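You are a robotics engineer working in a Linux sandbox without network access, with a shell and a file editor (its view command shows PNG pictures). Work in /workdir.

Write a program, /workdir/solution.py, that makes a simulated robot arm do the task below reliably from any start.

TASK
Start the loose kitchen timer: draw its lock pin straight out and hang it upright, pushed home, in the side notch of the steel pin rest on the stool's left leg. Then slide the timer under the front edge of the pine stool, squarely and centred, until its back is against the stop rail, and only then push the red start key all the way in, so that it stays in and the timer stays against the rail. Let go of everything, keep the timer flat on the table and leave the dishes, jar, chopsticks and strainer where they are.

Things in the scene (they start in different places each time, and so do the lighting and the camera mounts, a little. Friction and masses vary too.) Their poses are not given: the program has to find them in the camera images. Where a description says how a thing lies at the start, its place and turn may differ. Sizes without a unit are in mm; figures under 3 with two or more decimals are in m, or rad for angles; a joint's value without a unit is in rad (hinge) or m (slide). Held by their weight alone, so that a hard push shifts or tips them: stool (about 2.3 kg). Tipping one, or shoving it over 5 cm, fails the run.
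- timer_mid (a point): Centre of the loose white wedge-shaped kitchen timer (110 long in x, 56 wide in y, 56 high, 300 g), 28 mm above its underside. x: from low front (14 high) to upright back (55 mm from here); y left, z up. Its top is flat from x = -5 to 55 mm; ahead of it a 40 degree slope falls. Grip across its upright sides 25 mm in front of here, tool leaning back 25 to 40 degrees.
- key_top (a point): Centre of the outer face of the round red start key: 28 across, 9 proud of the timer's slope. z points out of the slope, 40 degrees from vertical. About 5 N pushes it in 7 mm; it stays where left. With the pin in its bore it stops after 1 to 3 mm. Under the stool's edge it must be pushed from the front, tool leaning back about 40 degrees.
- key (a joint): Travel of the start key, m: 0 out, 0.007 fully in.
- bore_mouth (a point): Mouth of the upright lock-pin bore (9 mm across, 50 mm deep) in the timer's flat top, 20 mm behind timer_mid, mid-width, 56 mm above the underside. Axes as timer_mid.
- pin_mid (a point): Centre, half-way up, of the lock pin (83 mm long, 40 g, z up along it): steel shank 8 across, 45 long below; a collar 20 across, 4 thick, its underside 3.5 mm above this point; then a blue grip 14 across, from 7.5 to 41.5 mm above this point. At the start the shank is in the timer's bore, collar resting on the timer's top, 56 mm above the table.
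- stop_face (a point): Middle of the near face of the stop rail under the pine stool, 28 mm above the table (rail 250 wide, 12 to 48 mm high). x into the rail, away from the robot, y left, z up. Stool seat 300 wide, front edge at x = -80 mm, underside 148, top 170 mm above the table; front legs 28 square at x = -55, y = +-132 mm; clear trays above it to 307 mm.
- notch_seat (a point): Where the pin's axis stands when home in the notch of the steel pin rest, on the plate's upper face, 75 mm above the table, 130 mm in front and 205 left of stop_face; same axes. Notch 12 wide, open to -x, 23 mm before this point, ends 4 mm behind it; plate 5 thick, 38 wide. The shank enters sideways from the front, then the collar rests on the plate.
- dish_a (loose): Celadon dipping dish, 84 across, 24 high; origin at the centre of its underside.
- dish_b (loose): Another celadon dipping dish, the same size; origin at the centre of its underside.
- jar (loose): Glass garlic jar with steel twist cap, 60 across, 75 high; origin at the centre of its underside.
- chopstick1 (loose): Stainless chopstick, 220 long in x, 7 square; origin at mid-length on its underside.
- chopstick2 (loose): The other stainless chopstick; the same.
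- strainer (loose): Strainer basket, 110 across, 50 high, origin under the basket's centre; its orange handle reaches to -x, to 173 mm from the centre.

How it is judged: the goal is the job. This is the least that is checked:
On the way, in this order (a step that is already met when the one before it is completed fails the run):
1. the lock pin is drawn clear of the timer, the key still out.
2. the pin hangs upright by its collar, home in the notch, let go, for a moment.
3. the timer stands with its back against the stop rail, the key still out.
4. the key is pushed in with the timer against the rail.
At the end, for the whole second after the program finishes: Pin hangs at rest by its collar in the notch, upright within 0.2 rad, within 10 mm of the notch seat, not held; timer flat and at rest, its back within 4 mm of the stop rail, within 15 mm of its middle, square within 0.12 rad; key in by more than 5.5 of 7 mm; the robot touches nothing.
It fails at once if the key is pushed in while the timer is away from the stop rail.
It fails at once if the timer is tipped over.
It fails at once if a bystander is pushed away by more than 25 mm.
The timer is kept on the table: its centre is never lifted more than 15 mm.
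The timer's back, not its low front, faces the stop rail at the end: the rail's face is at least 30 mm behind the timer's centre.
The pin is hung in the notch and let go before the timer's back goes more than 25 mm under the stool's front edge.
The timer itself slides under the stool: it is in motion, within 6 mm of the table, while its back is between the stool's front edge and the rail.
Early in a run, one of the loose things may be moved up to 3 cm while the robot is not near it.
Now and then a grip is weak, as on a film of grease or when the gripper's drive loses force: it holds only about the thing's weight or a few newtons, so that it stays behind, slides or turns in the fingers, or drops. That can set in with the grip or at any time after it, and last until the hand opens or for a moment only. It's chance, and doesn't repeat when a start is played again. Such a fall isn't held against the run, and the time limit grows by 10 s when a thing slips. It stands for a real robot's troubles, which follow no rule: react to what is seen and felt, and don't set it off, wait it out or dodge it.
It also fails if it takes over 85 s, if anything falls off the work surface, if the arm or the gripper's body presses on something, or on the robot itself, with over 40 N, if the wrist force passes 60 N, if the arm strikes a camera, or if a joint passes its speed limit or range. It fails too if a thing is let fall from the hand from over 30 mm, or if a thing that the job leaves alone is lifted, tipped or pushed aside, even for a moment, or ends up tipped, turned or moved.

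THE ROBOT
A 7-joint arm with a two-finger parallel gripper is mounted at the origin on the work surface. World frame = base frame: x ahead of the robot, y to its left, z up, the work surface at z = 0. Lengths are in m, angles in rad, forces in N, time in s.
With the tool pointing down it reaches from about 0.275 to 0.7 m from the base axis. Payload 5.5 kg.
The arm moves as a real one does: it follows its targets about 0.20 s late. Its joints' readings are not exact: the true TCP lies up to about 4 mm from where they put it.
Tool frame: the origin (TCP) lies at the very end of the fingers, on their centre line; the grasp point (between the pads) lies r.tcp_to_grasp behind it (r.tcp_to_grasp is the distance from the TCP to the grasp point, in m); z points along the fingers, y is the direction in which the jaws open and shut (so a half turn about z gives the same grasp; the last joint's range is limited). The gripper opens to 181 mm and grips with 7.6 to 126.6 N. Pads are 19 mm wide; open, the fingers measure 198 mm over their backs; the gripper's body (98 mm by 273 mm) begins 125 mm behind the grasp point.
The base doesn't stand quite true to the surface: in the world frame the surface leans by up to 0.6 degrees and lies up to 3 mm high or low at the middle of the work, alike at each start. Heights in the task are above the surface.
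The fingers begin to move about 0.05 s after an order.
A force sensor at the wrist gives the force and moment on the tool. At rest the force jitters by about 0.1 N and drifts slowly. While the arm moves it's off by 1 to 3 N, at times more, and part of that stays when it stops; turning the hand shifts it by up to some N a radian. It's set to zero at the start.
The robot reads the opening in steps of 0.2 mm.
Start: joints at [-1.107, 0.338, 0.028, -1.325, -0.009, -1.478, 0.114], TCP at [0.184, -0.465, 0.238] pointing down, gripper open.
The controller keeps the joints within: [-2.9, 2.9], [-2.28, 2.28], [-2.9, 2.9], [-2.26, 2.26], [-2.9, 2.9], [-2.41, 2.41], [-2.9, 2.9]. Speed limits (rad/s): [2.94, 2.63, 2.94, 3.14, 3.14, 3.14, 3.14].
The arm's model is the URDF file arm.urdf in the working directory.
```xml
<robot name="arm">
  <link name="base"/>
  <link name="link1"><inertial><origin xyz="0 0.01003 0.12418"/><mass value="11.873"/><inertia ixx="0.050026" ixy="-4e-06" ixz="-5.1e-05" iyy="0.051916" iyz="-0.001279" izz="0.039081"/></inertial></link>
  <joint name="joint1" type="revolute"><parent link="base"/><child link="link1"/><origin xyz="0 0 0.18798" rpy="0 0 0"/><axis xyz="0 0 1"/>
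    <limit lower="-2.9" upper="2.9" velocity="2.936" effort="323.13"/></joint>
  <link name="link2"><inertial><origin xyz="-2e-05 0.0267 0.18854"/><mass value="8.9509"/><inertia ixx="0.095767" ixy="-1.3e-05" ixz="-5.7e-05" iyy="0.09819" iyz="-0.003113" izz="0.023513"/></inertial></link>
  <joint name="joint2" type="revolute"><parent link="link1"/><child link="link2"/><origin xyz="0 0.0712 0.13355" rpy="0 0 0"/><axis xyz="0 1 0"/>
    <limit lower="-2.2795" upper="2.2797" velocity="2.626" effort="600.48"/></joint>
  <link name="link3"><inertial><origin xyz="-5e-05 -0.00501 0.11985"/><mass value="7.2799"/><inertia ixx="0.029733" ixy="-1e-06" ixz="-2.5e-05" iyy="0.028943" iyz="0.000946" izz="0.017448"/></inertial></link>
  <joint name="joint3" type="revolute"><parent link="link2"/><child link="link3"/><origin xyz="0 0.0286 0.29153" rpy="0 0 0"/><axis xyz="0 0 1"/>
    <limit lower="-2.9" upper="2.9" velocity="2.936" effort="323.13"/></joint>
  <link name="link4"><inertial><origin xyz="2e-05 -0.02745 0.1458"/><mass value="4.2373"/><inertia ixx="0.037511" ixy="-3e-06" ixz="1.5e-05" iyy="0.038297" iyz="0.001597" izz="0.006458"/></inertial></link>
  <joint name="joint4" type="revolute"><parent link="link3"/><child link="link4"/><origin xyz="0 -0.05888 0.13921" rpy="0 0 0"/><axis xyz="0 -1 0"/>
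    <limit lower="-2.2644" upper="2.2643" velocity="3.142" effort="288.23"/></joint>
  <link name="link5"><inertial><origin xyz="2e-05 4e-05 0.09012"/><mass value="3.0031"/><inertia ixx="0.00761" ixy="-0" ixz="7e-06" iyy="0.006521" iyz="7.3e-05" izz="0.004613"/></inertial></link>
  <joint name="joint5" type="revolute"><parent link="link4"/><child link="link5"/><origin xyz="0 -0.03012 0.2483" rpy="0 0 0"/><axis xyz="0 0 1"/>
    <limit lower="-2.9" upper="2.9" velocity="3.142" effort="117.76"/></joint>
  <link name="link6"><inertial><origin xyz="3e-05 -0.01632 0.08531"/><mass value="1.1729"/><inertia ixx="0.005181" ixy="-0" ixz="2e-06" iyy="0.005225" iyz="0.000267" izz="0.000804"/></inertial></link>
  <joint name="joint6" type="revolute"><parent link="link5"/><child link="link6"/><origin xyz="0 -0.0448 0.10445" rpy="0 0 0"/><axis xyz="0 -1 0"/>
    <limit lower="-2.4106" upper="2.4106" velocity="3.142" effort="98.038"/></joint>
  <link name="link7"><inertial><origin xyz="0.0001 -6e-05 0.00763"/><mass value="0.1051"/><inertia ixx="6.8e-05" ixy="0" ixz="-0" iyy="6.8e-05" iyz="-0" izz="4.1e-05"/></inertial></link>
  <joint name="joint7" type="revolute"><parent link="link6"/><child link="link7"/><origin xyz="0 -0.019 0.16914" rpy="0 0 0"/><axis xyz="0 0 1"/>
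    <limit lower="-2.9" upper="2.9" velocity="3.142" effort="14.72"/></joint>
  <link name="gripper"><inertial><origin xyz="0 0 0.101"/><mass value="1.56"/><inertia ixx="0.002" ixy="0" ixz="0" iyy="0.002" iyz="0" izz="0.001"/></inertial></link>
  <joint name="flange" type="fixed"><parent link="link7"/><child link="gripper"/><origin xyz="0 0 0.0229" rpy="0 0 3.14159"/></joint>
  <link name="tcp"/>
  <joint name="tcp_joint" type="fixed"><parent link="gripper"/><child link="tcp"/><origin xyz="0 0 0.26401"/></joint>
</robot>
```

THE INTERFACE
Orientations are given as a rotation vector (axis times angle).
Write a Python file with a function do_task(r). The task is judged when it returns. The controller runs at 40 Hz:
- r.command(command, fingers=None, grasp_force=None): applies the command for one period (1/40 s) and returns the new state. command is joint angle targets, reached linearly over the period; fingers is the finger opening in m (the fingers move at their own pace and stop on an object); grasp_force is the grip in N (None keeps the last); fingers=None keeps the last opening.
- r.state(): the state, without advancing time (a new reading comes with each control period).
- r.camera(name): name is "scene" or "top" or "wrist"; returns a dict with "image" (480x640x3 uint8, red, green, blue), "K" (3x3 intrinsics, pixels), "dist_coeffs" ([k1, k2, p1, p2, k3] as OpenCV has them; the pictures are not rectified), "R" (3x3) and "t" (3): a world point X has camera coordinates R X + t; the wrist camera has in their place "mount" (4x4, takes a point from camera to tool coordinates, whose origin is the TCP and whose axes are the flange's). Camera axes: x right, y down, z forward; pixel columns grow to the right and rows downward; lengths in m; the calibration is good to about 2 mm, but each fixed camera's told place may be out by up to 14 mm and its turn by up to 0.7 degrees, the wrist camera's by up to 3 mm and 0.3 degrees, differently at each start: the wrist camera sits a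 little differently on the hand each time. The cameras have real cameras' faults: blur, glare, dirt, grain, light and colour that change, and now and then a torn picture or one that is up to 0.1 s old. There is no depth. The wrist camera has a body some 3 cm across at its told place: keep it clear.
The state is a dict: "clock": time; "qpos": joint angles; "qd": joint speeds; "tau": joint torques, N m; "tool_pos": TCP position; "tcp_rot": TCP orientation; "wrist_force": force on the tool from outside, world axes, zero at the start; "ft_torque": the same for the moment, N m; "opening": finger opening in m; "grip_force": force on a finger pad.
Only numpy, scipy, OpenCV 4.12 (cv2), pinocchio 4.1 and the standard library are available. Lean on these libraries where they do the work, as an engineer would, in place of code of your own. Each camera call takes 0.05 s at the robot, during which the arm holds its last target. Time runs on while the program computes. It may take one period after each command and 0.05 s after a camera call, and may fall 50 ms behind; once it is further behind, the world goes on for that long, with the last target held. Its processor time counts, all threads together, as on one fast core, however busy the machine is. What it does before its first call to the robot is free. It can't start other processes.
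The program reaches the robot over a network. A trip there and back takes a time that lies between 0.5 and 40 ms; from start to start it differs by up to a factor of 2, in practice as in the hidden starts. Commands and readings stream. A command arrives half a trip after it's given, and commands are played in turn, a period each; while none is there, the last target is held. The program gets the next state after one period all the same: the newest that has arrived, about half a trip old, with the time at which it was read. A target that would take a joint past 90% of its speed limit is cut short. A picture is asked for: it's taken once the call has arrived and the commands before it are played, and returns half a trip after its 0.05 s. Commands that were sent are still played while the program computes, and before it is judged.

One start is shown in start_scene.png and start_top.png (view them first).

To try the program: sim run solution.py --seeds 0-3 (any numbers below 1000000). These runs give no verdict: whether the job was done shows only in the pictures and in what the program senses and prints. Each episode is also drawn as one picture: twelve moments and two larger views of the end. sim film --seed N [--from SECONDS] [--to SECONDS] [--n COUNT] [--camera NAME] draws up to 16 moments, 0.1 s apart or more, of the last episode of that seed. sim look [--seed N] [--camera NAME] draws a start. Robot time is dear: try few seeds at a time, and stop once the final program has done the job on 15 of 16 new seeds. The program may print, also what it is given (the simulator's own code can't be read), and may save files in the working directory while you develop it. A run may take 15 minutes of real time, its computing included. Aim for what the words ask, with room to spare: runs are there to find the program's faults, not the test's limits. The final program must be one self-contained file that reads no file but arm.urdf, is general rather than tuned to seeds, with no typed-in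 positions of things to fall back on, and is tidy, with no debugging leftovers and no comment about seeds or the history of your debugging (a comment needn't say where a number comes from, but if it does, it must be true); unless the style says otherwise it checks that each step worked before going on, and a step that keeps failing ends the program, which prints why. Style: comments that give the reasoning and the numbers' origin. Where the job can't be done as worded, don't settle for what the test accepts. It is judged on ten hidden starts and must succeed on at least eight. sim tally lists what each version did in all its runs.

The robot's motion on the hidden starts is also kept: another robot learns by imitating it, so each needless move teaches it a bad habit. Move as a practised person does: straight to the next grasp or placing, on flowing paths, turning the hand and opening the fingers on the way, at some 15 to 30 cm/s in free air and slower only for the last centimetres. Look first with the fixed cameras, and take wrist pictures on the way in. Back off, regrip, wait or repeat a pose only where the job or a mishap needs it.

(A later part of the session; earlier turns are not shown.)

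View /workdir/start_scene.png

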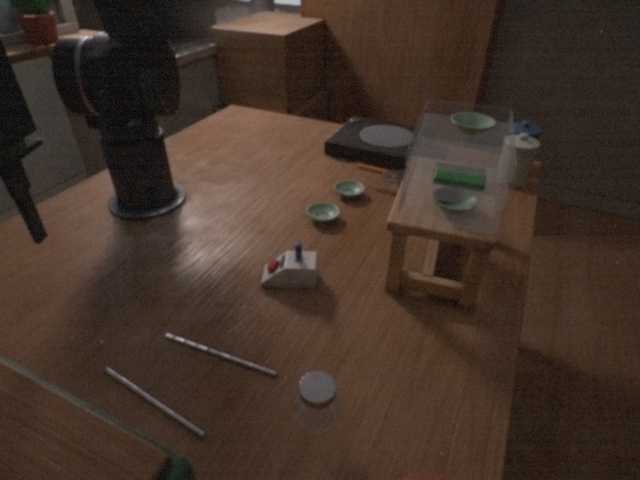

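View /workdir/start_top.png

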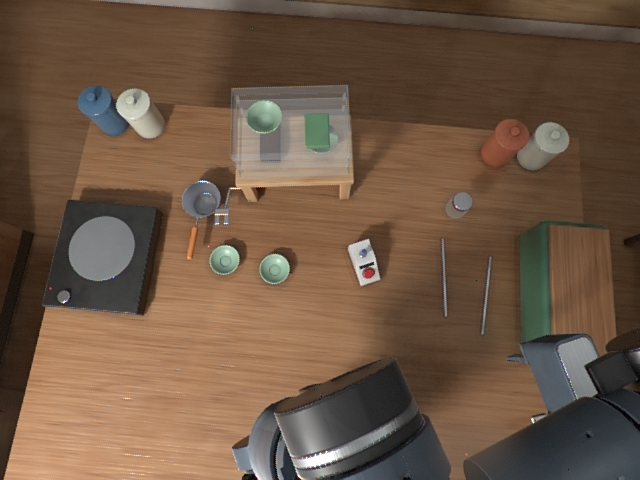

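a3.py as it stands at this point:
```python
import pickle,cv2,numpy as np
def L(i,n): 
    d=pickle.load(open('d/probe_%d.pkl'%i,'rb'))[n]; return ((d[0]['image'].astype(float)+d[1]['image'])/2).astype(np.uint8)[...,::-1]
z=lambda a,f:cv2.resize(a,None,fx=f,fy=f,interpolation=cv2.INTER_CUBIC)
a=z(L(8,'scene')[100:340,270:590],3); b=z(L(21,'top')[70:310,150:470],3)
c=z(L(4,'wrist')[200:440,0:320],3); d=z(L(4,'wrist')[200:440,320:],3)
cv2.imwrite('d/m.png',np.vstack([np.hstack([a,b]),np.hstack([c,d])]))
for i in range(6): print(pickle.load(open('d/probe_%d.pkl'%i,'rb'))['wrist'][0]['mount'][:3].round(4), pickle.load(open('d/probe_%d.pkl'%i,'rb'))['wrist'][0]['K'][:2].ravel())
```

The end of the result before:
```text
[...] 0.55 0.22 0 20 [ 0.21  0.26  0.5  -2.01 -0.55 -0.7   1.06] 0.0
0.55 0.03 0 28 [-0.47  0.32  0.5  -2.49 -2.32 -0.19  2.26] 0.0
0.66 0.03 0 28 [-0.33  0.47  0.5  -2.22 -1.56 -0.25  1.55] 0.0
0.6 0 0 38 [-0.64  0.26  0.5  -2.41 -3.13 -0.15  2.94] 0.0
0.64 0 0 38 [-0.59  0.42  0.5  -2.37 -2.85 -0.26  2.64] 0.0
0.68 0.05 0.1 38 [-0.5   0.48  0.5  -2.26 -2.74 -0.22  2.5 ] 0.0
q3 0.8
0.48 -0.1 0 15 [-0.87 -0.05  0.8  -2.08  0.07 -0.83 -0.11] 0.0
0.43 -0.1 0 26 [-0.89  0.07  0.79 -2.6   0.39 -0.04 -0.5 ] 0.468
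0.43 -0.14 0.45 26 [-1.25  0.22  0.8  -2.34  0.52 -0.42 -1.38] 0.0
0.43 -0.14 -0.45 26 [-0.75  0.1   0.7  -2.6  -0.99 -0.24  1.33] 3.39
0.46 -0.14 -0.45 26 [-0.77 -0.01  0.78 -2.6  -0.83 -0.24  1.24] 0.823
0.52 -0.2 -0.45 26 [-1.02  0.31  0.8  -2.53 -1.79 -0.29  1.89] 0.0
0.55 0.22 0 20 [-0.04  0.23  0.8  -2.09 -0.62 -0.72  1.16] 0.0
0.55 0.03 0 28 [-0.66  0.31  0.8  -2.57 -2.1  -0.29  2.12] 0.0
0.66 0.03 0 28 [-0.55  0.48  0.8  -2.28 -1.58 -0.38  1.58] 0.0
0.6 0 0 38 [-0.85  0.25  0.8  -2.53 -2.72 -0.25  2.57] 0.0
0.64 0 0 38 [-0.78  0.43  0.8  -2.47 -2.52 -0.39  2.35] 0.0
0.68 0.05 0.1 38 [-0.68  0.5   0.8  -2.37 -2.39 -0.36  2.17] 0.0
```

```bash
cd /workdir; cat > vis.py <<'E'
import time
from collections import deque

import cv2
import numpy as np
import pinocchio as pin
from scipy.spatial import ConvexHull
from scipy.spatial.transform import Rotation

cv2.setNumThreads(1)
MM = 1e-3


def rot_z(a):
    return pin.rpy.rpyToMatrix(0.0, 0.0, float(a))


def place(pose, local):
    """World position of a point given in the frame of pose = (x, y, z, yaw)."""
    return pose[:3] + np.asarray(local, float) @ rot_z(pose[3]).T


def relative(pose, world):
    return (np.asarray(world, float) - pose[:3]) @ rot_z(pose[3])


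class Shape:
    """Wire model, built in mm: edges to look for, and the convex solids that hide them."""

    def __init__(self, step):
        self.step, self.points, self.tangents, self.solids, self.rods = step, [], [], [], []

    def line(self, a, b, step=None):
        a, b = np.array(a, float), np.array(b, float)
        length = np.linalg.norm(b - a)
        n = max(1, round(length / (step or self.step)))
        self.points += list((a + np.outer((np.arange(n) + 0.5) / n, b - a)) * MM)
        self.tangents += [(b - a) / length] * n

    def loop(self, corners, step=None):
        for a, b in zip(corners, np.roll(corners, -1, 0)):
            self.line(a, b, step)

    def solid(self, corners):
        planes = ConvexHull(np.array(corners, float) * MM).equations
        self.solids.append(np.unique(planes.round(7), axis=0))

    def prism(self, profile, y0, y1, step=None):
        ends = [[(x, y, z) for x, z in profile] for y in (y0, y1)]
        self.solid(ends[0] + ends[1])
        for end in ends:
            self.loop(end, step)
        for a, b in zip(*ends):
            self.line(a, b, step)

    def box(self, xs, ys, zs, step=None):
        self.prism([(xs[0], zs[0]), (xs[1], zs[0]), (xs[1], zs[1]), (xs[0], zs[1])], *ys, step)

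    def ring(self, centre, radius, n, u=(1, 0, 0)):
        a = np.arange(n)[:, None] * 2 * np.pi / n
        u, v = np.array(u, float), np.array([0.0, 1, 0])
        rim = centre + radius * (np.cos(a) * u + np.sin(a) * v)
        self.points += list(rim * MM)
        self.tangents += list(np.cos(a) * v - np.sin(a) * u)
        return list(rim)

    def rod(self, a, b, radius, n):
        """A cylinder's two outline edges, which depend on where it is seen from."""
        self.rods.append((np.array(a) * MM, np.array(b) * MM, radius * MM, n))

    def seen_from(self, eye):
        points, tangents = list(self.points), list(self.tangents)
        for a, b, radius, n in self.rods:
            side = np.cross(b - a, eye - a)
            side *= radius / np.linalg.norm(side)
            for f in (np.arange(n) + 0.5) / n:
                points += [a + f * (b - a) + side, a + f * (b - a) - side]
                tangents += [(b - a) / np.linalg.norm(b - a)] * 2
        points, tangents = np.array(points), np.array(tangents)
        keep = ~self.hides(points, eye)
        return points[keep], tangents[keep]

    def hides(self, points, eye):
        """Clip each sight line against each solid, shrunk a little so that it shows its own edges."""
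        hidden = np.zeros(len(points), bool)
        for planes in self.solids:
            start = points @ planes[:, :3].T + planes[:, 3] + 0.2 * MM
            rate = (eye - points) @ planes[:, :3].T + 1e-12
            cut = -start / rate
            enter = np.where(rate < 0, cut, 0).max(1).clip(0)
            hidden |= enter < np.where(rate > 0, cut, 1).min(1)
        return hidden


SLOPE = np.radians(40)
KEY_AXIS = np.array([-np.sin(SLOPE), 0, np.cos(SLOPE)])
UP_SLOPE = np.array([np.cos(SLOPE), 0, np.sin(SLOPE)])


def on_slope(down, y=0, proud=0):
    return np.array([-5, y, 56]) - down * UP_SLOPE + proud * KEY_AXIS


KEY_DOWN = 36


def timer_shape(with_pin):
    s = Shape(6)
    s.prism([(-55, 0), (55, 0), (55, 56), (-5, 56), (-55, 14)], -28, 28)
    s.solid(s.ring(on_slope(KEY_DOWN, 0, 9), 14, 20, UP_SLOPE) + s.ring(on_slope(KEY_DOWN), 14, 12, UP_SLOPE))
    if with_pin:
        s.solid(s.ring((20, 0, 94), 7, 10) + s.ring((20, 0, 60), 7, 6))
        s.rod((20, 0, 60), (20, 0, 94), 7, 4)
        s.ring((20, 0, 60), 10, 10)
    return s


def stool_shape():
    s = Shape(14)
    s.box((-80, 100), (-150, 150), (148, 170))
    s.box((0, 20), (-118, 118), (12, 48))
    for y in (-132, 132):
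        s.box((-69, -41), (y - 14, y + 14), (0, 148))
        s.box((61, 89), (y - 14, y + 14), (0, 148))
    s.loop([(-153, 186, 75), (-153, 199, 75), (-126, 199, 75), (-126, 211, 75), (-153, 211, 75),
            (-153, 224, 75), (-112, 224, 75), (-112, 186, 75)], 4)
    return s


class View:
    """One undistorted picture with its camera pose and its edge strength per direction."""

    def __init__(self, shot, R, t, hand=None):
        self.K, self.R, self.t, self.hand = shot["K"], R, t, hand
        self.eye = -R.T @ t
        image = shot["image"]
        if np.any(shot["dist_coeffs"]):
            image = cv2.undistort(image, self.K, shot["dist_coeffs"])
        self.image = image
        smooth = cv2.GaussianBlur(image.astype(np.float32), (0, 0), 1.0)
        mix = np.array([[1, 1, 1], [1, 0, -1], [-1, 2, -1]], np.float32) / 3
        self.colour = cv2.transform(cv2.sqrt(smooth + 4), mix)
        self.gx = cv2.Sobel(self.colour, cv2.CV_32F, 1, 0)
        self.gy = cv2.Sobel(self.colour, cv2.CV_32F, 0, 1)
        rough = np.hypot(self.gx[:350:7, ::7], self.gy[:350:7, ::7]).reshape(-1, 3)
        self.gain = (1 / (np.median(rough, 0) + 0.03)).astype(np.float32)

    def orientation(self, blur):
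        add = self.gain[None] ** 2
        xx, yy, xy = (cv2.transform(a * b, add) for a, b in
                      ((self.gx, self.gx), (self.gy, self.gy), (self.gx, self.gy)))
        total = xx + yy + 30
        return cv2.GaussianBlur(cv2.merge([(xx - yy) / total, 2 * xy / total]), (0, 0), blur)

    def pixels(self, world):
        c = (world @ self.R.T + self.t) @ self.K.T
        return c[..., :2] / c[..., 2:]

    def ground(self, pixel, z):
        ray = self.R.T @ np.linalg.solve(self.K, np.r_[pixel, 1.0])
        return self.eye + ray * (z - self.eye[2]) / ray[2]

    def edges(self, shape, pose):
        """The shape's edge points that show in this picture, and their normals in the picture."""
        points, tangents = shape.seen_from(relative(pose, self.eye))
        world = place(pose, points)
        at = self.pixels(world)
        along = self.pixels(place(pose, points + tangents * MM)) - at
        keep = (at > 5).all(1) & (at < (635, 345 if self.hand else 475)).all(1)
        if self.hand:
            keep &= ~self.hand(world)
        normals = along[:, ::-1] * (1, -1) / np.linalg.norm(along, axis=1, keepdims=True)
        return points[keep], normals[keep]


def search(view, shape, centre, reach, step, yaws, field):
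    xs, ys = (np.arange(-round(r / step), round(r / step) + 1) * step for r in reach)
    shifts = np.stack(np.meshgrid(xs, ys, [0.0], indexing="ij"), -1).reshape(-1, 3)
    P = view.K @ view.R
    moved = (shifts @ P.T).astype(np.float32)
    scores = []
    for yaw in yaws:
        pose = np.r_[centre[:3], yaw]
        points, n = view.edges(shape, pose)
        if len(points) < 10:
            scores.append(np.zeros(len(shifts)))
            continue
        base = (place(pose, points) @ P.T + view.K @ view.t).astype(np.float32)
        u, v, w = (moved[:, i, None] + base[:, i] for i in range(3))
        found = cv2.remap(field, u / w, v / w, cv2.INTER_LINEAR)
        wanted = np.c_[n[:, 0] ** 2 - n[:, 1] ** 2, 2 * n[:, 0] * n[:, 1]].astype(np.float32)
        scores.append(found.reshape(len(shifts), -1) @ wanted.ravel() / len(points))
    scores = np.array(scores)
    i, j = np.unravel_index(scores.argmax(), scores.shape)
    return np.r_[centre[:3] + shifts[j], yaws[i]], scores[i, j]


def nearest_edges(view, at, normals, reach):
    """Distance along each normal to the best edge of that direction, and how clear that edge is."""
    s = np.arange(-reach - 1, reach + 1.01, 0.5)
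    grid = (at[:, None] + s[:, None] * normals[:, None]).astype(np.float32)
    gx, gy = (cv2.remap(g, grid, None, cv2.INTER_LINEAR) * view.gain for g in (view.gx, view.gy))
    nx, ny = normals[:, 0, None, None], normals[:, 1, None, None]
    power = np.sqrt((((gx * nx + gy * ny) ** 2 - (gx * ny - gy * nx) ** 2).sum(2)).clip(0))
    left, mid, right = power[:, :-2], power[:, 1:-1], power[:, 2:]
    peaks = np.where((mid >= left) & (mid > right), mid, 0)
    best = (peaks * np.exp(-0.5 * (s[1:-1] / reach) ** 2)).argmax(1)
    l, m, r, p = (a[np.arange(len(at)), best] for a in (left, mid, right, peaks))
    offset = s[1:-1][best] + (0.25 * (r - l) / (2 * m - l - r + 1e-6)).clip(-0.5, 0.5)
    return offset, p ** 2 / (p ** 2 + 30)


def refine(view, shape, pose, prior, sigma, reaches=(5, 3, 2, 2)):
    """Robust Gauss-Newton fit of pose to the picture's edges; returns it and the share of edges found."""
    pose, sigma = np.array(pose, float), np.array(sigma)
    points, normals = view.edges(shape, pose)
    if len(points) < 10:
        return pose, 0.0
    for reach in reaches:
        at = view.pixels(place(pose, points))
        J = np.array([((view.pixels(place(pose + d, points)) - at) * normals).sum(1) / 1e-5
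                      for d in np.eye(4) * 1e-5]).T
        offset, clear = nearest_edges(view, at, normals, reach)
        step = np.zeros(4)
        for _ in range(4):
            w = 0.3 * clear / (1 + ((offset - J @ step) / (0.35 * reach)) ** 2) ** 2
            step = np.linalg.solve((J.T * w) @ J + np.diag(sigma ** -2), (J.T * w) @ offset + (prior - pose) / sigma ** 2)
        pose += step
    return pose, float(np.mean(clear * (abs(offset - J @ step) < 1.2)))
E
cat > dev.py <<'E'
import pickle,cv2,numpy as np
def draw(view,items,f=3,box=None,size=None):
    im=view.image[...,::-1].astype(np.float32); im=np.clip(im*(150/np.percentile(im,90)) if np.percentile(im,90)<150 else im,0,255).astype(np.uint8)
    big=cv2.resize(im,None,fx=f,fy=f,interpolation=cv2.INTER_CUBIC)
    from vis import place
    al=[]
    for sh,pose in items:
        p,n=view.edges(sh,pose); uv=view.pixels(place(pose,p)); al+=list(uv)
        for a in uv: cv2.circle(big,tuple(int(x) for x in ((a+.5)*f-.5)*16),12 if f<3 else 20,(0,255,0),-1,cv2.LINE_AA,4)
    if size:
        c=(np.min(al,0)+np.max(al,0))/2 if al else np.array([320,240]); 
        return cv2.getRectSubPix(big,(int(size[0]*f),int(size[1]*f)),tuple(float(round(x)) for x in c*f))
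    return big
def tile(I,n,name='d/m.png'):
    I=list(I)
    while len(I)%n: I.append(I[0]*0)
    cv2.imwrite(name,np.vstack([np.hstack(I[i:i+n]) for i in range(0,len(I),n)]))
E
cat > a5.py <<'E'
from vis import *;from dev import *
np.set_printoptions(precision=3,suppress=True)
T,S=timer_shape(True),stool_shape();I=[];I2=[]
for i in range(24):
    d=pickle.load(open('d/probe_%d.pkl'%i,'rb'));o=[]
    for n in ('top','scene'):
        t0=time.process_time()
        c=d[n][0];v=View(c,c['R'],c['t']);f=v.orientation(1.5)
        p,s=search(v,T,np.array([.5,-.08,0]),(.15,.25),.006,np.arange(-.7,.71,.14),f)
        p,q=refine(v,T,p,p,(.02,.02,.001,.2),(3,2))
        p2,s2=search(v,S,np.array([.72,0,0]),(.1,.15),.006,np.arange(-.21,.22,.035),f)
        p2,q2=refine(v,S,p2,p2,(.02,.02,.001,.2),(3,2))
        o+=[p[[0,1,3]],'%.2f %.2f'%(s,q),p2[[0,1,3]],'%.2f %.2f'%(s2,q2),'|']
        (I if n=='top' else I2).append(draw(v,[(T,p),(S,p2)],2,size=(240,180) if n=='top' else (300,240)))
    print(i,*o,'%.2f'%(time.process_time()-t0))
tile(I[:12],4);tile(I2[:9],3,'d/m2.png')
E
python a5.py
```

View /workdir/d/m.png

View /workdir/d/m2.png

```text
0 [ 0.537 -0.028  0.123] 0.54 0.80 [ 0.725  0.002 -0.153] 0.32 0.52 | [ 0.513 -0.007  0.11 ] 0.27 0.36 [ 0.72   0.042 -0.128] 0.10 0.14 | 0.50
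1 [ 0.569 -0.197  0.324] 0.51 0.69 [0.696 0.107 0.01 ] 0.40 0.63 | [ 0.582 -0.22   0.345] 0.28 0.39 [ 0.714  0.086 -0.   ] 0.16 0.21 | 0.49
2 [ 0.597 -0.079 -0.178] 0.35 0.58 [ 0.729 -0.078 -0.13 ] 0.19 0.33 | [ 0.418  0.149 -0.282] 0.19 0.21 [ 0.714 -0.07  -0.154] 0.14 0.14 | 0.48
3 [ 0.549 -0.178 -0.183] 0.51 0.77 [ 0.738 -0.019  0.026] 0.37 0.49 | [ 0.544 -0.165 -0.253] 0.36 0.51 [ 0.745 -0.003 -0.102] 0.18 0.17 | 0.50
4 [ 0.523 -0.176 -0.248] 0.53 0.81 [ 0.75  -0.037 -0.105] 0.34 0.52 | [ 0.519 -0.166 -0.238] 0.30 0.46 [ 0.772  0.157 -0.09 ] 0.14 0.18 | 0.53
5 [ 0.473 -0.119 -0.39 ] 0.52 0.76 [ 0.736 -0.011 -0.069] 0.40 0.57 | [ 0.472 -0.122 -0.273] 0.25 0.36 [ 0.738 -0.007 -0.1  ] 0.14 0.16 | 0.62
6 [ 0.597 -0.112 -0.202] 0.42 0.74 [ 0.753 -0.036 -0.028] 0.27 0.46 | [ 0.594 -0.097 -0.212] 0.37 0.54 [ 0.763 -0.009 -0.174] 0.17 0.16 | 0.59
7 [ 0.484 -0.076  0.349] 0.53 0.76 [ 0.742  0.022 -0.072] 0.34 0.56 | [ 0.476 -0.058  0.301] 0.27 0.38 [ 0.74   0.03  -0.132] 0.10 0.12 | 0.59
8 [ 0.495 -0.095  0.063] 0.52 0.82 [0.749 0.043 0.072] 0.36 0.52 | [ 0.508 -0.095  0.008] 0.40 0.56 [0.759 0.042 0.081] 0.19 0.28 | 0.60
9 [ 0.541 -0.016  0.463] 0.35 0.59 [0.736 0.023 0.079] 0.22 0.37 | [ 0.512 -0.007  0.535] 0.38 0.55 [0.71  0.033 0.068] 0.19 0.26 | 0.66
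10 [ 0.55  -0.152  0.442] 0.55 0.67 [ 0.754 -0.089 -0.105] 0.34 0.49 | [ 0.553 -0.134  0.482] 0.37 0.54 [ 0.763 -0.071 -0.175] 0.17 0.17 | 0.57
11 [ 0.45  -0.071 -0.441] 0.36 0.63 [ 0.729  0.05  -0.132] 0.06 0.12 | [ 0.453 -0.076 -0.466] 0.24 0.43 [ 0.731  0.037 -0.148] 0.11 0.13 | 0.62
12 [ 0.484 -0.152 -0.359] 0.49 0.78 [ 0.73   0.04  -0.094] 0.34 0.62 | [ 0.49  -0.167 -0.415] 0.34 0.44 [ 0.736  0.024 -0.093] 0.20 0.20 | 0.61
13 [ 0.481  0.034 -0.226] 0.44 0.75 [ 0.782  0.094 -0.077] 0.24 0.46 | [ 0.464  0.03  -0.332] 0.35 0.54 [ 0.767  0.087 -0.086] 0.21 0.21 | 0.58
14 [ 0.575 -0.069  0.121] 0.57 0.81 [ 0.747 -0.01   0.122] 0.33 0.54 | [ 0.565 -0.064  0.191] 0.32 0.51 [ 0.736 -0.004  0.124] 0.16 0.20 | 0.61
15 [ 0.519 -0.19  -0.178] 0.58 0.74 [ 0.751  0.001 -0.13 ] 0.33 0.53 | [ 0.515 -0.196 -0.121] 0.18 0.31 [ 0.75  -0.01  -0.155] 0.12 0.11 | 0.64
16 [ 0.586 -0.213  0.287] 0.48 0.66 [ 0.702  0.004 -0.039] 0.24 0.44 | [ 0.6   -0.199  0.3  ] 0.22 0.36 [ 0.72   0.013 -0.069] 0.11 0.12 | 0.64
17 [ 0.525 -0.134  0.149] 0.58 0.68 [ 0.699 -0.066 -0.037] 0.40 0.63 | [ 0.538 -0.136  0.165] 0.36 0.55 [ 0.716 -0.065 -0.072] 0.15 0.22 | 0.64
18 [ 0.511 -0.073 -0.024] 0.52 0.73 [ 0.702  0.005 -0.102] 0.37 0.57 | [ 0.519 -0.081  0.005] 0.27 0.41 [ 0.715 -0.    -0.214] 0.17 0.16 | 0.59
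19 [ 0.579 -0.07  -0.119] 0.52 0.74 [ 0.767  0.028 -0.117] 0.34 0.53 | [ 0.554 -0.074 -0.081] 0.37 0.50 [ 0.75   0.022 -0.171] 0.17 0.16 | 0.58
20 [ 0.561 -0.25   0.381] 0.54 0.66 [0.719 0.024 0.013] 0.34 0.47 | [ 0.56  -0.237  0.303] 0.29 0.34 [ 0.73   0.054 -0.002] 0.09 0.12 | 0.66
21 [ 0.569 -0.04  -0.552] 0.52 0.73 [ 0.748  0.081 -0.134] 0.28 0.38 | [ 0.545 -0.035 -0.557] 0.15 0.25 [ 0.745  0.138 -0.148] 0.05 0.07 | 0.64
22 [ 0.549 -0.085  0.331] 0.55 0.69 [ 0.718 -0.092  0.036] 0.37 0.63 | [ 0.54  -0.075  0.385] 0.30 0.48 [ 0.726 -0.09  -0.069] 0.15 0.17 | 0.62
23 [ 0.532 -0.038 -0.351] 0.53 0.81 [ 0.72   0.005 -0.12 ] 0.33 0.50 | [ 0.525 -0.017 -0.337] 0.33 0.51 [ 0.714  0.023 -0.136] 0.12 0.16 | 0.61
```

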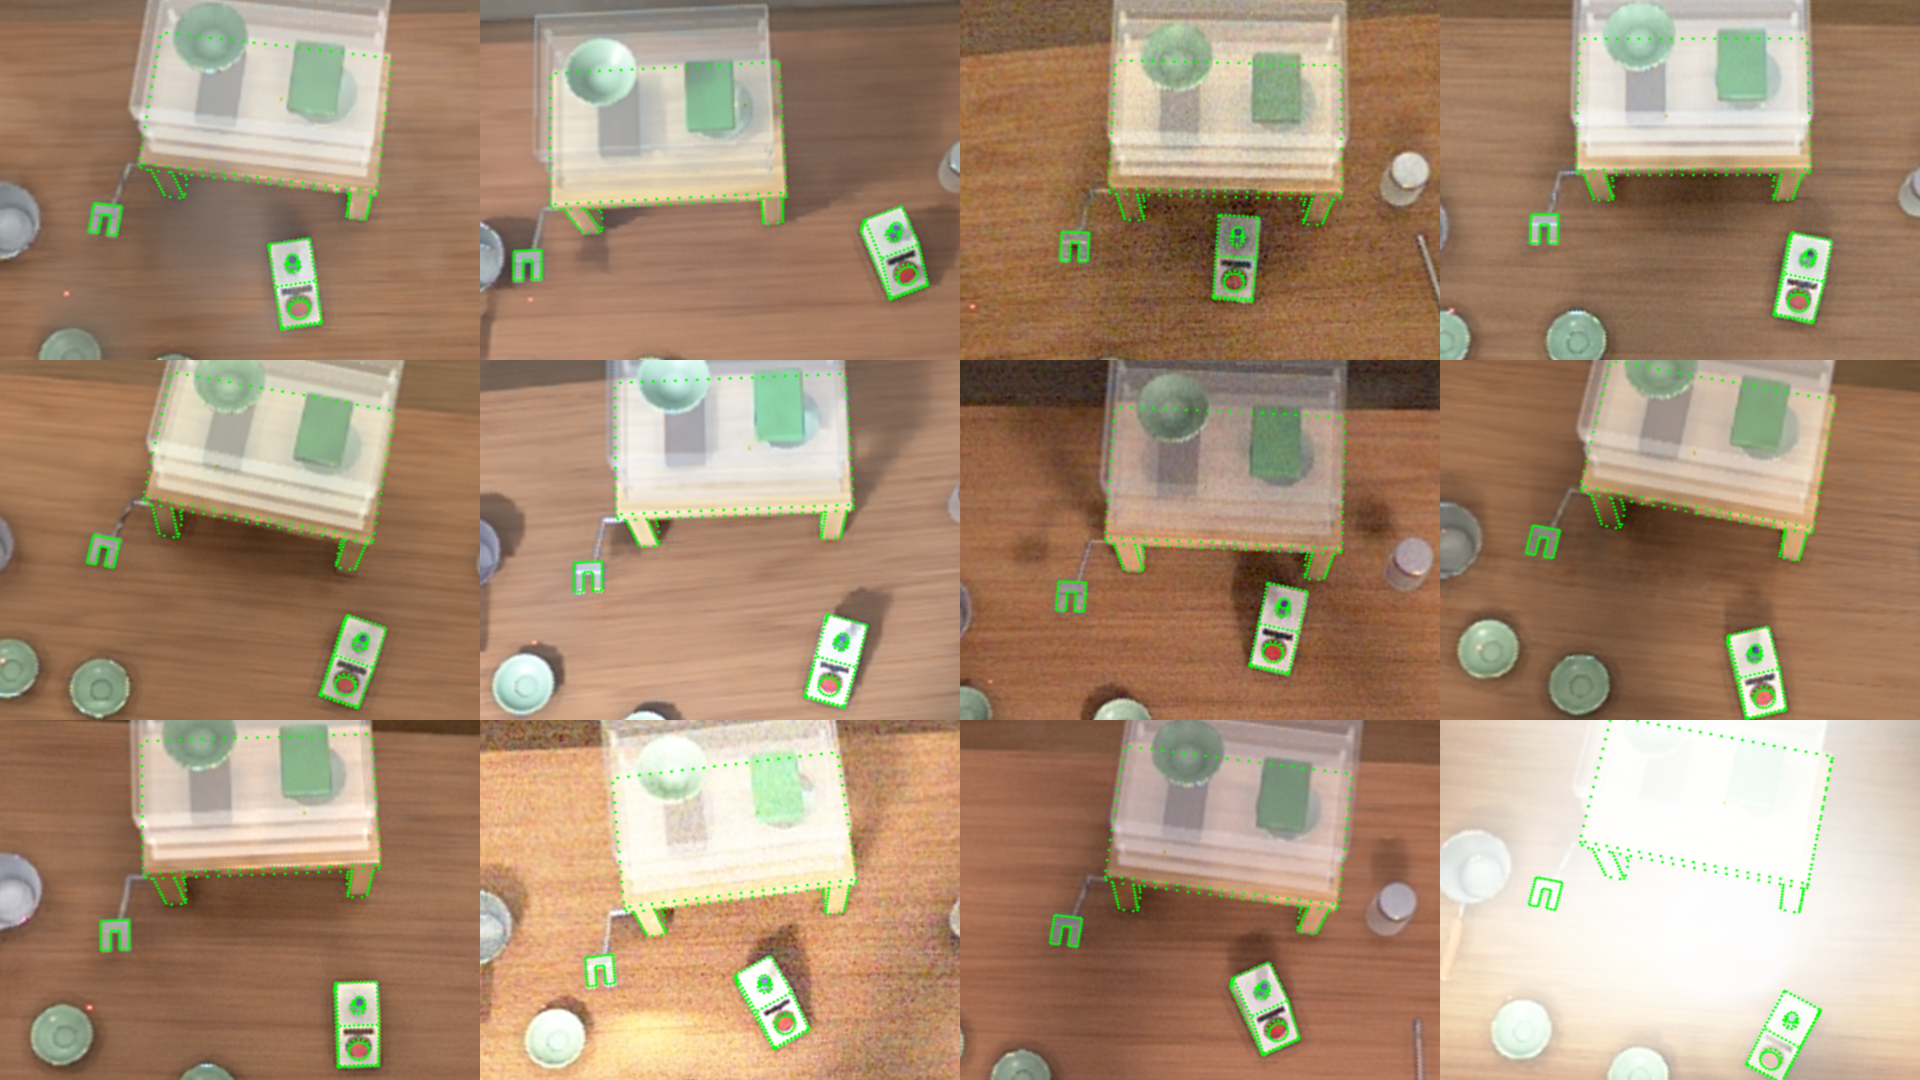

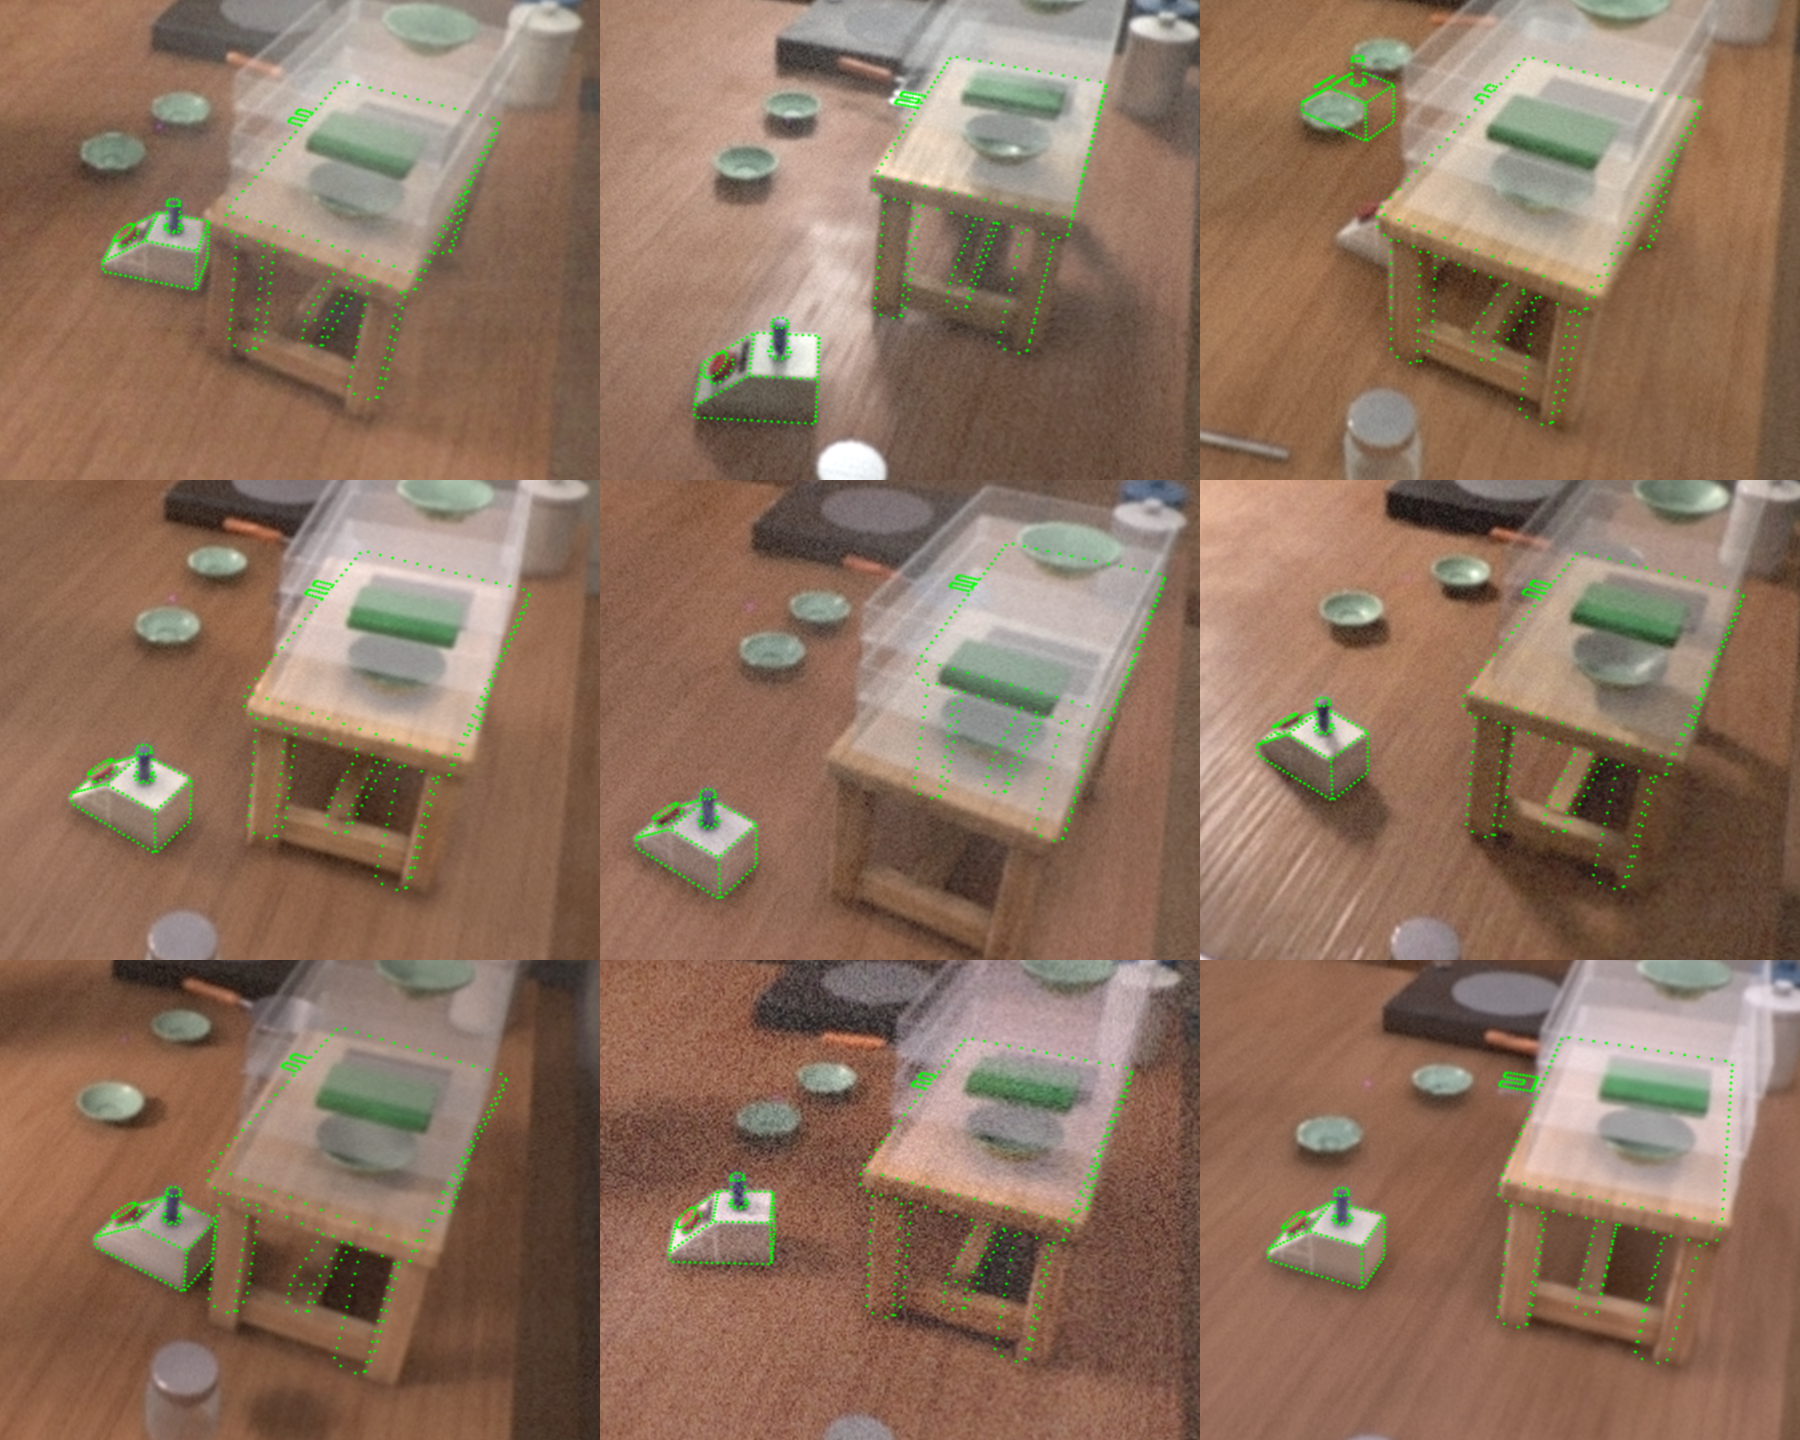

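```bash
cd /workdir; cat > arm.py <<'E'


DT = 1 / 40
SWING = -0.85
DOWN = np.diag([1.0, -1.0, -1.0])


def tool_rotation(yaw, lean):
    return pin.rpy.rpyToMatrix(0.0, -float(lean), float(yaw)) @ DOWN


def ease(u):
    """Share of a stroke done at time share u: a smooth start, a steady middle and a smooth end."""
    u, ramp = min(max(u, 0.0), 1.0), 0.4
    if u > 0.5:
        return 1 - ease(1 - u)
    if u > ramp:
        return (u - ramp / 2) / (1 - ramp)
    return (u - ramp / np.pi * np.sin(np.pi * u / ramp)) / 2 / (1 - ramp)


class Arm:
    def __init__(self, r):
        self.r = r
        self.model = pin.buildModelFromUrdf("arm.urdf")
        self.data = self.model.createData()
        self.tcp = self.model.getFrameId("tcp")
        self.state = r.state()
        self.q = np.array(self.state["qpos"])
        self.history = deque([self.state], maxlen=60)
        self.strokes, self.time = [], 0.0
        R = Rotation.from_rotvec(self.state["tcp_rot"]).as_matrix()
        self.origin = np.r_[self.state["tool_pos"], np.arctan2(R[1, 0], R[0, 0]), np.arcsin(R[2, 0]), self.q[2]]
        self.fingers, self.grip = None, None
        self.log = []

    def solve(self, pose, q):
        goal = pin.SE3(tool_rotation(pose[3], pose[4]), pose[:3])
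        q, free = q.copy(), [0, 1, 3, 4, 5, 6]
        q[2] = pose[5]
        for _ in range(8):
            J = pin.computeFrameJacobian(self.model, self.data, q, self.tcp)[:, free]
            error = pin.log6(pin.updateFramePlacement(self.model, self.data, self.tcp).actInv(goal)).vector
            if abs(error).max() < 1e-6:
                break
            q[free] += np.linalg.solve(J.T @ J + 1e-5 * np.eye(6), J.T @ error).clip(-0.3, 0.3)
        return q

    @property
    def goal(self):
        return self.origin + sum(delta for _, _, delta in self.strokes)

    @property
    def target(self):
        return self.origin + sum(delta * ease((self.time - t0) / span) for t0, span, delta in self.strokes)

    @property
    def left(self):
        return max((t0 + span for t0, span, _ in self.strokes), default=self.time) - self.time

    def move(self, position, yaw=None, lean=None, speed=0.25, blend=0.0, least=0.35):
        goal = self.goal
        delta = np.r_[position, goal[3] if yaw is None else yaw, goal[4] if lean is None else lean, SWING] - goal
        span = max(least, np.linalg.norm(delta[:3]) / speed / 0.6, abs(delta[3:]).max() / 1.0 / 0.6)
        self.strokes.append((self.time + max(0.0, self.left - blend), span, delta))

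    def step(self):
        self.time += DT
        self.q = self.solve(self.target, self.q)
        self.state = self.r.command(self.q, self.fingers, self.grip)
        self.history.append(self.state)
        self.log.append((self.state, self.target))
        while self.strokes and self.time >= self.strokes[0][0] + self.strokes[0][1]:
            self.origin = self.origin + self.strokes.pop(0)[2]

    def run(self, left=0.0):
        while self.left > left + 1e-9:
            self.step()

    def wait(self, seconds):
        for _ in range(round(seconds / DT)):
            self.step()
E
cat > c1.py <<'E'

import pickle
def do_task(r):
    T,S=timer_shape(True),stool_shape()
    c=r.camera('top');v=View(c,c['R'],c['t']);f=v.orientation(1.5)
    p,s=search(v,T,np.array([.5,-.08,0]),(.15,.25),.006,np.arange(-.7,.71,.14),f)
    p,q=refine(v,T,p,p,(.02,.02,.001,.2),(3,2))
    p2,s2=search(v,S,np.array([.72,0,0]),(.1,.15),.006,np.arange(-.21,.22,.035),f)
    p2,q2=refine(v,S,p2,p2,(.02,.02,.001,.2),(3,2))
    a=Arm(r);shots=[]
    def shot(tag):
        b=r.state();c=r.camera('wrist');shots.append((tag,b,c,r.state()))
    shot('start')
    L=np.radians(25);ax=tool_rotation(p2[3],L)[:,2]
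    g=place(p,(.02,0,.07))
    a.fingers=.05
    a.move(g-.12*ax,p2[3],L);a.run(.6);shot('mv');a.run(.3);shot('mv');a.run();shot('mv');a.wait(.5);shot('t')
    a.move(g-.06*ax);a.run();a.wait(.5);shot('t')
    a.move(g-.06*ax+[0,0,.03]);a.fingers=.014
    a.move(place(p2,(-.18,.205,.13)),blend=.2);a.run(.8);shot('mv');a.run(.4);shot('mv');a.run();a.wait(.5);shot('n')
    a.move(place(p2,(-.14,.205,.115)));a.run();a.wait(.5);shot('n');a.fingers=0
    a.move(place(p2,(-.16,0,.125)),lean=.5);a.run();a.wait(.5);shot('s')
    n='d/c1_%.4f.pkl'%abs(v.t[1]);print(n,r.state()['clock'])
    pickle.dump(dict(shots=shots,log=a.log,timer=p,stool=p2),open(n,'wb'))
E
cat vis.py arm.py c1.py > t1.py; sim run t1.py --seeds 0,1,8 | tee o.txt
python - <<'E'
import re,os,pickle,cv2,numpy as np
from dev import *
np.set_printoptions(precision=4,suppress=True,linewidth=170)
for s,n in re.findall(r'seed (\d+):.*?(d/c1_\S+)',open('o.txt').read(),re.S): os.rename(n,'d/c1_%s.pkl'%s)
d=pickle.load(open('d/c1_8.pkl','rb'))
tile([s[2]['image'][...,::-1] for s in d['shots'][2:]],3)
for s,t in d['log'][::6]: print('%.3f'%s['clock'],t[:3],s['tool_pos']-t[:3],s['wrist_force'].round(1),s['opening'])
E
```

View /workdir/d/m.png

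```text
seed 0: stopped at 4.79 s: the arm or the gripper's body pressed on something with over 40 N (arm forearm on table_c0) (4.79 s, 0.13 s of it while the program computed)
  peaks (forces smoothed over 0.04 s; joint_speed as a share of its limit): {'wrist_N': 15.93, 'joint_speed': 0.9}
seed 1: stopped at 6.45 s: the arm or the gripper's body pressed on something with over 40 N (arm forearm on table_c0) (6.45 s, 0.11 s of it while the program computed)
  peaks (forces smoothed over 0.04 s; joint_speed as a share of its limit): {'wrist_N': 16.81, 'joint_speed': 0.9}
seed 8: stopped at 5.63 s: the arm or the gripper's body pressed on something with over 40 N (arm forearm on table_c0) (5.63 s, 0.14 s of it while the program computed)
  peaks (forces smoothed over 0.04 s; joint_speed as a share of its limit): {'wrist_N': 16.4, 'joint_speed': 0.9}
seed 0 drawn, picture: /workdir/pics/film_27_0.png
seed 1 drawn, picture: /workdir/pics/film_27_1.png
seed 8 drawn, picture: /workdir/pics/film_27_8.png
3 run
Traceback (most recent call last):
  File "<stdin>", line 5, in <module>
FileNotFoundError: [Errno 2] No such file or directory: 'd/c1_8.pkl'
```

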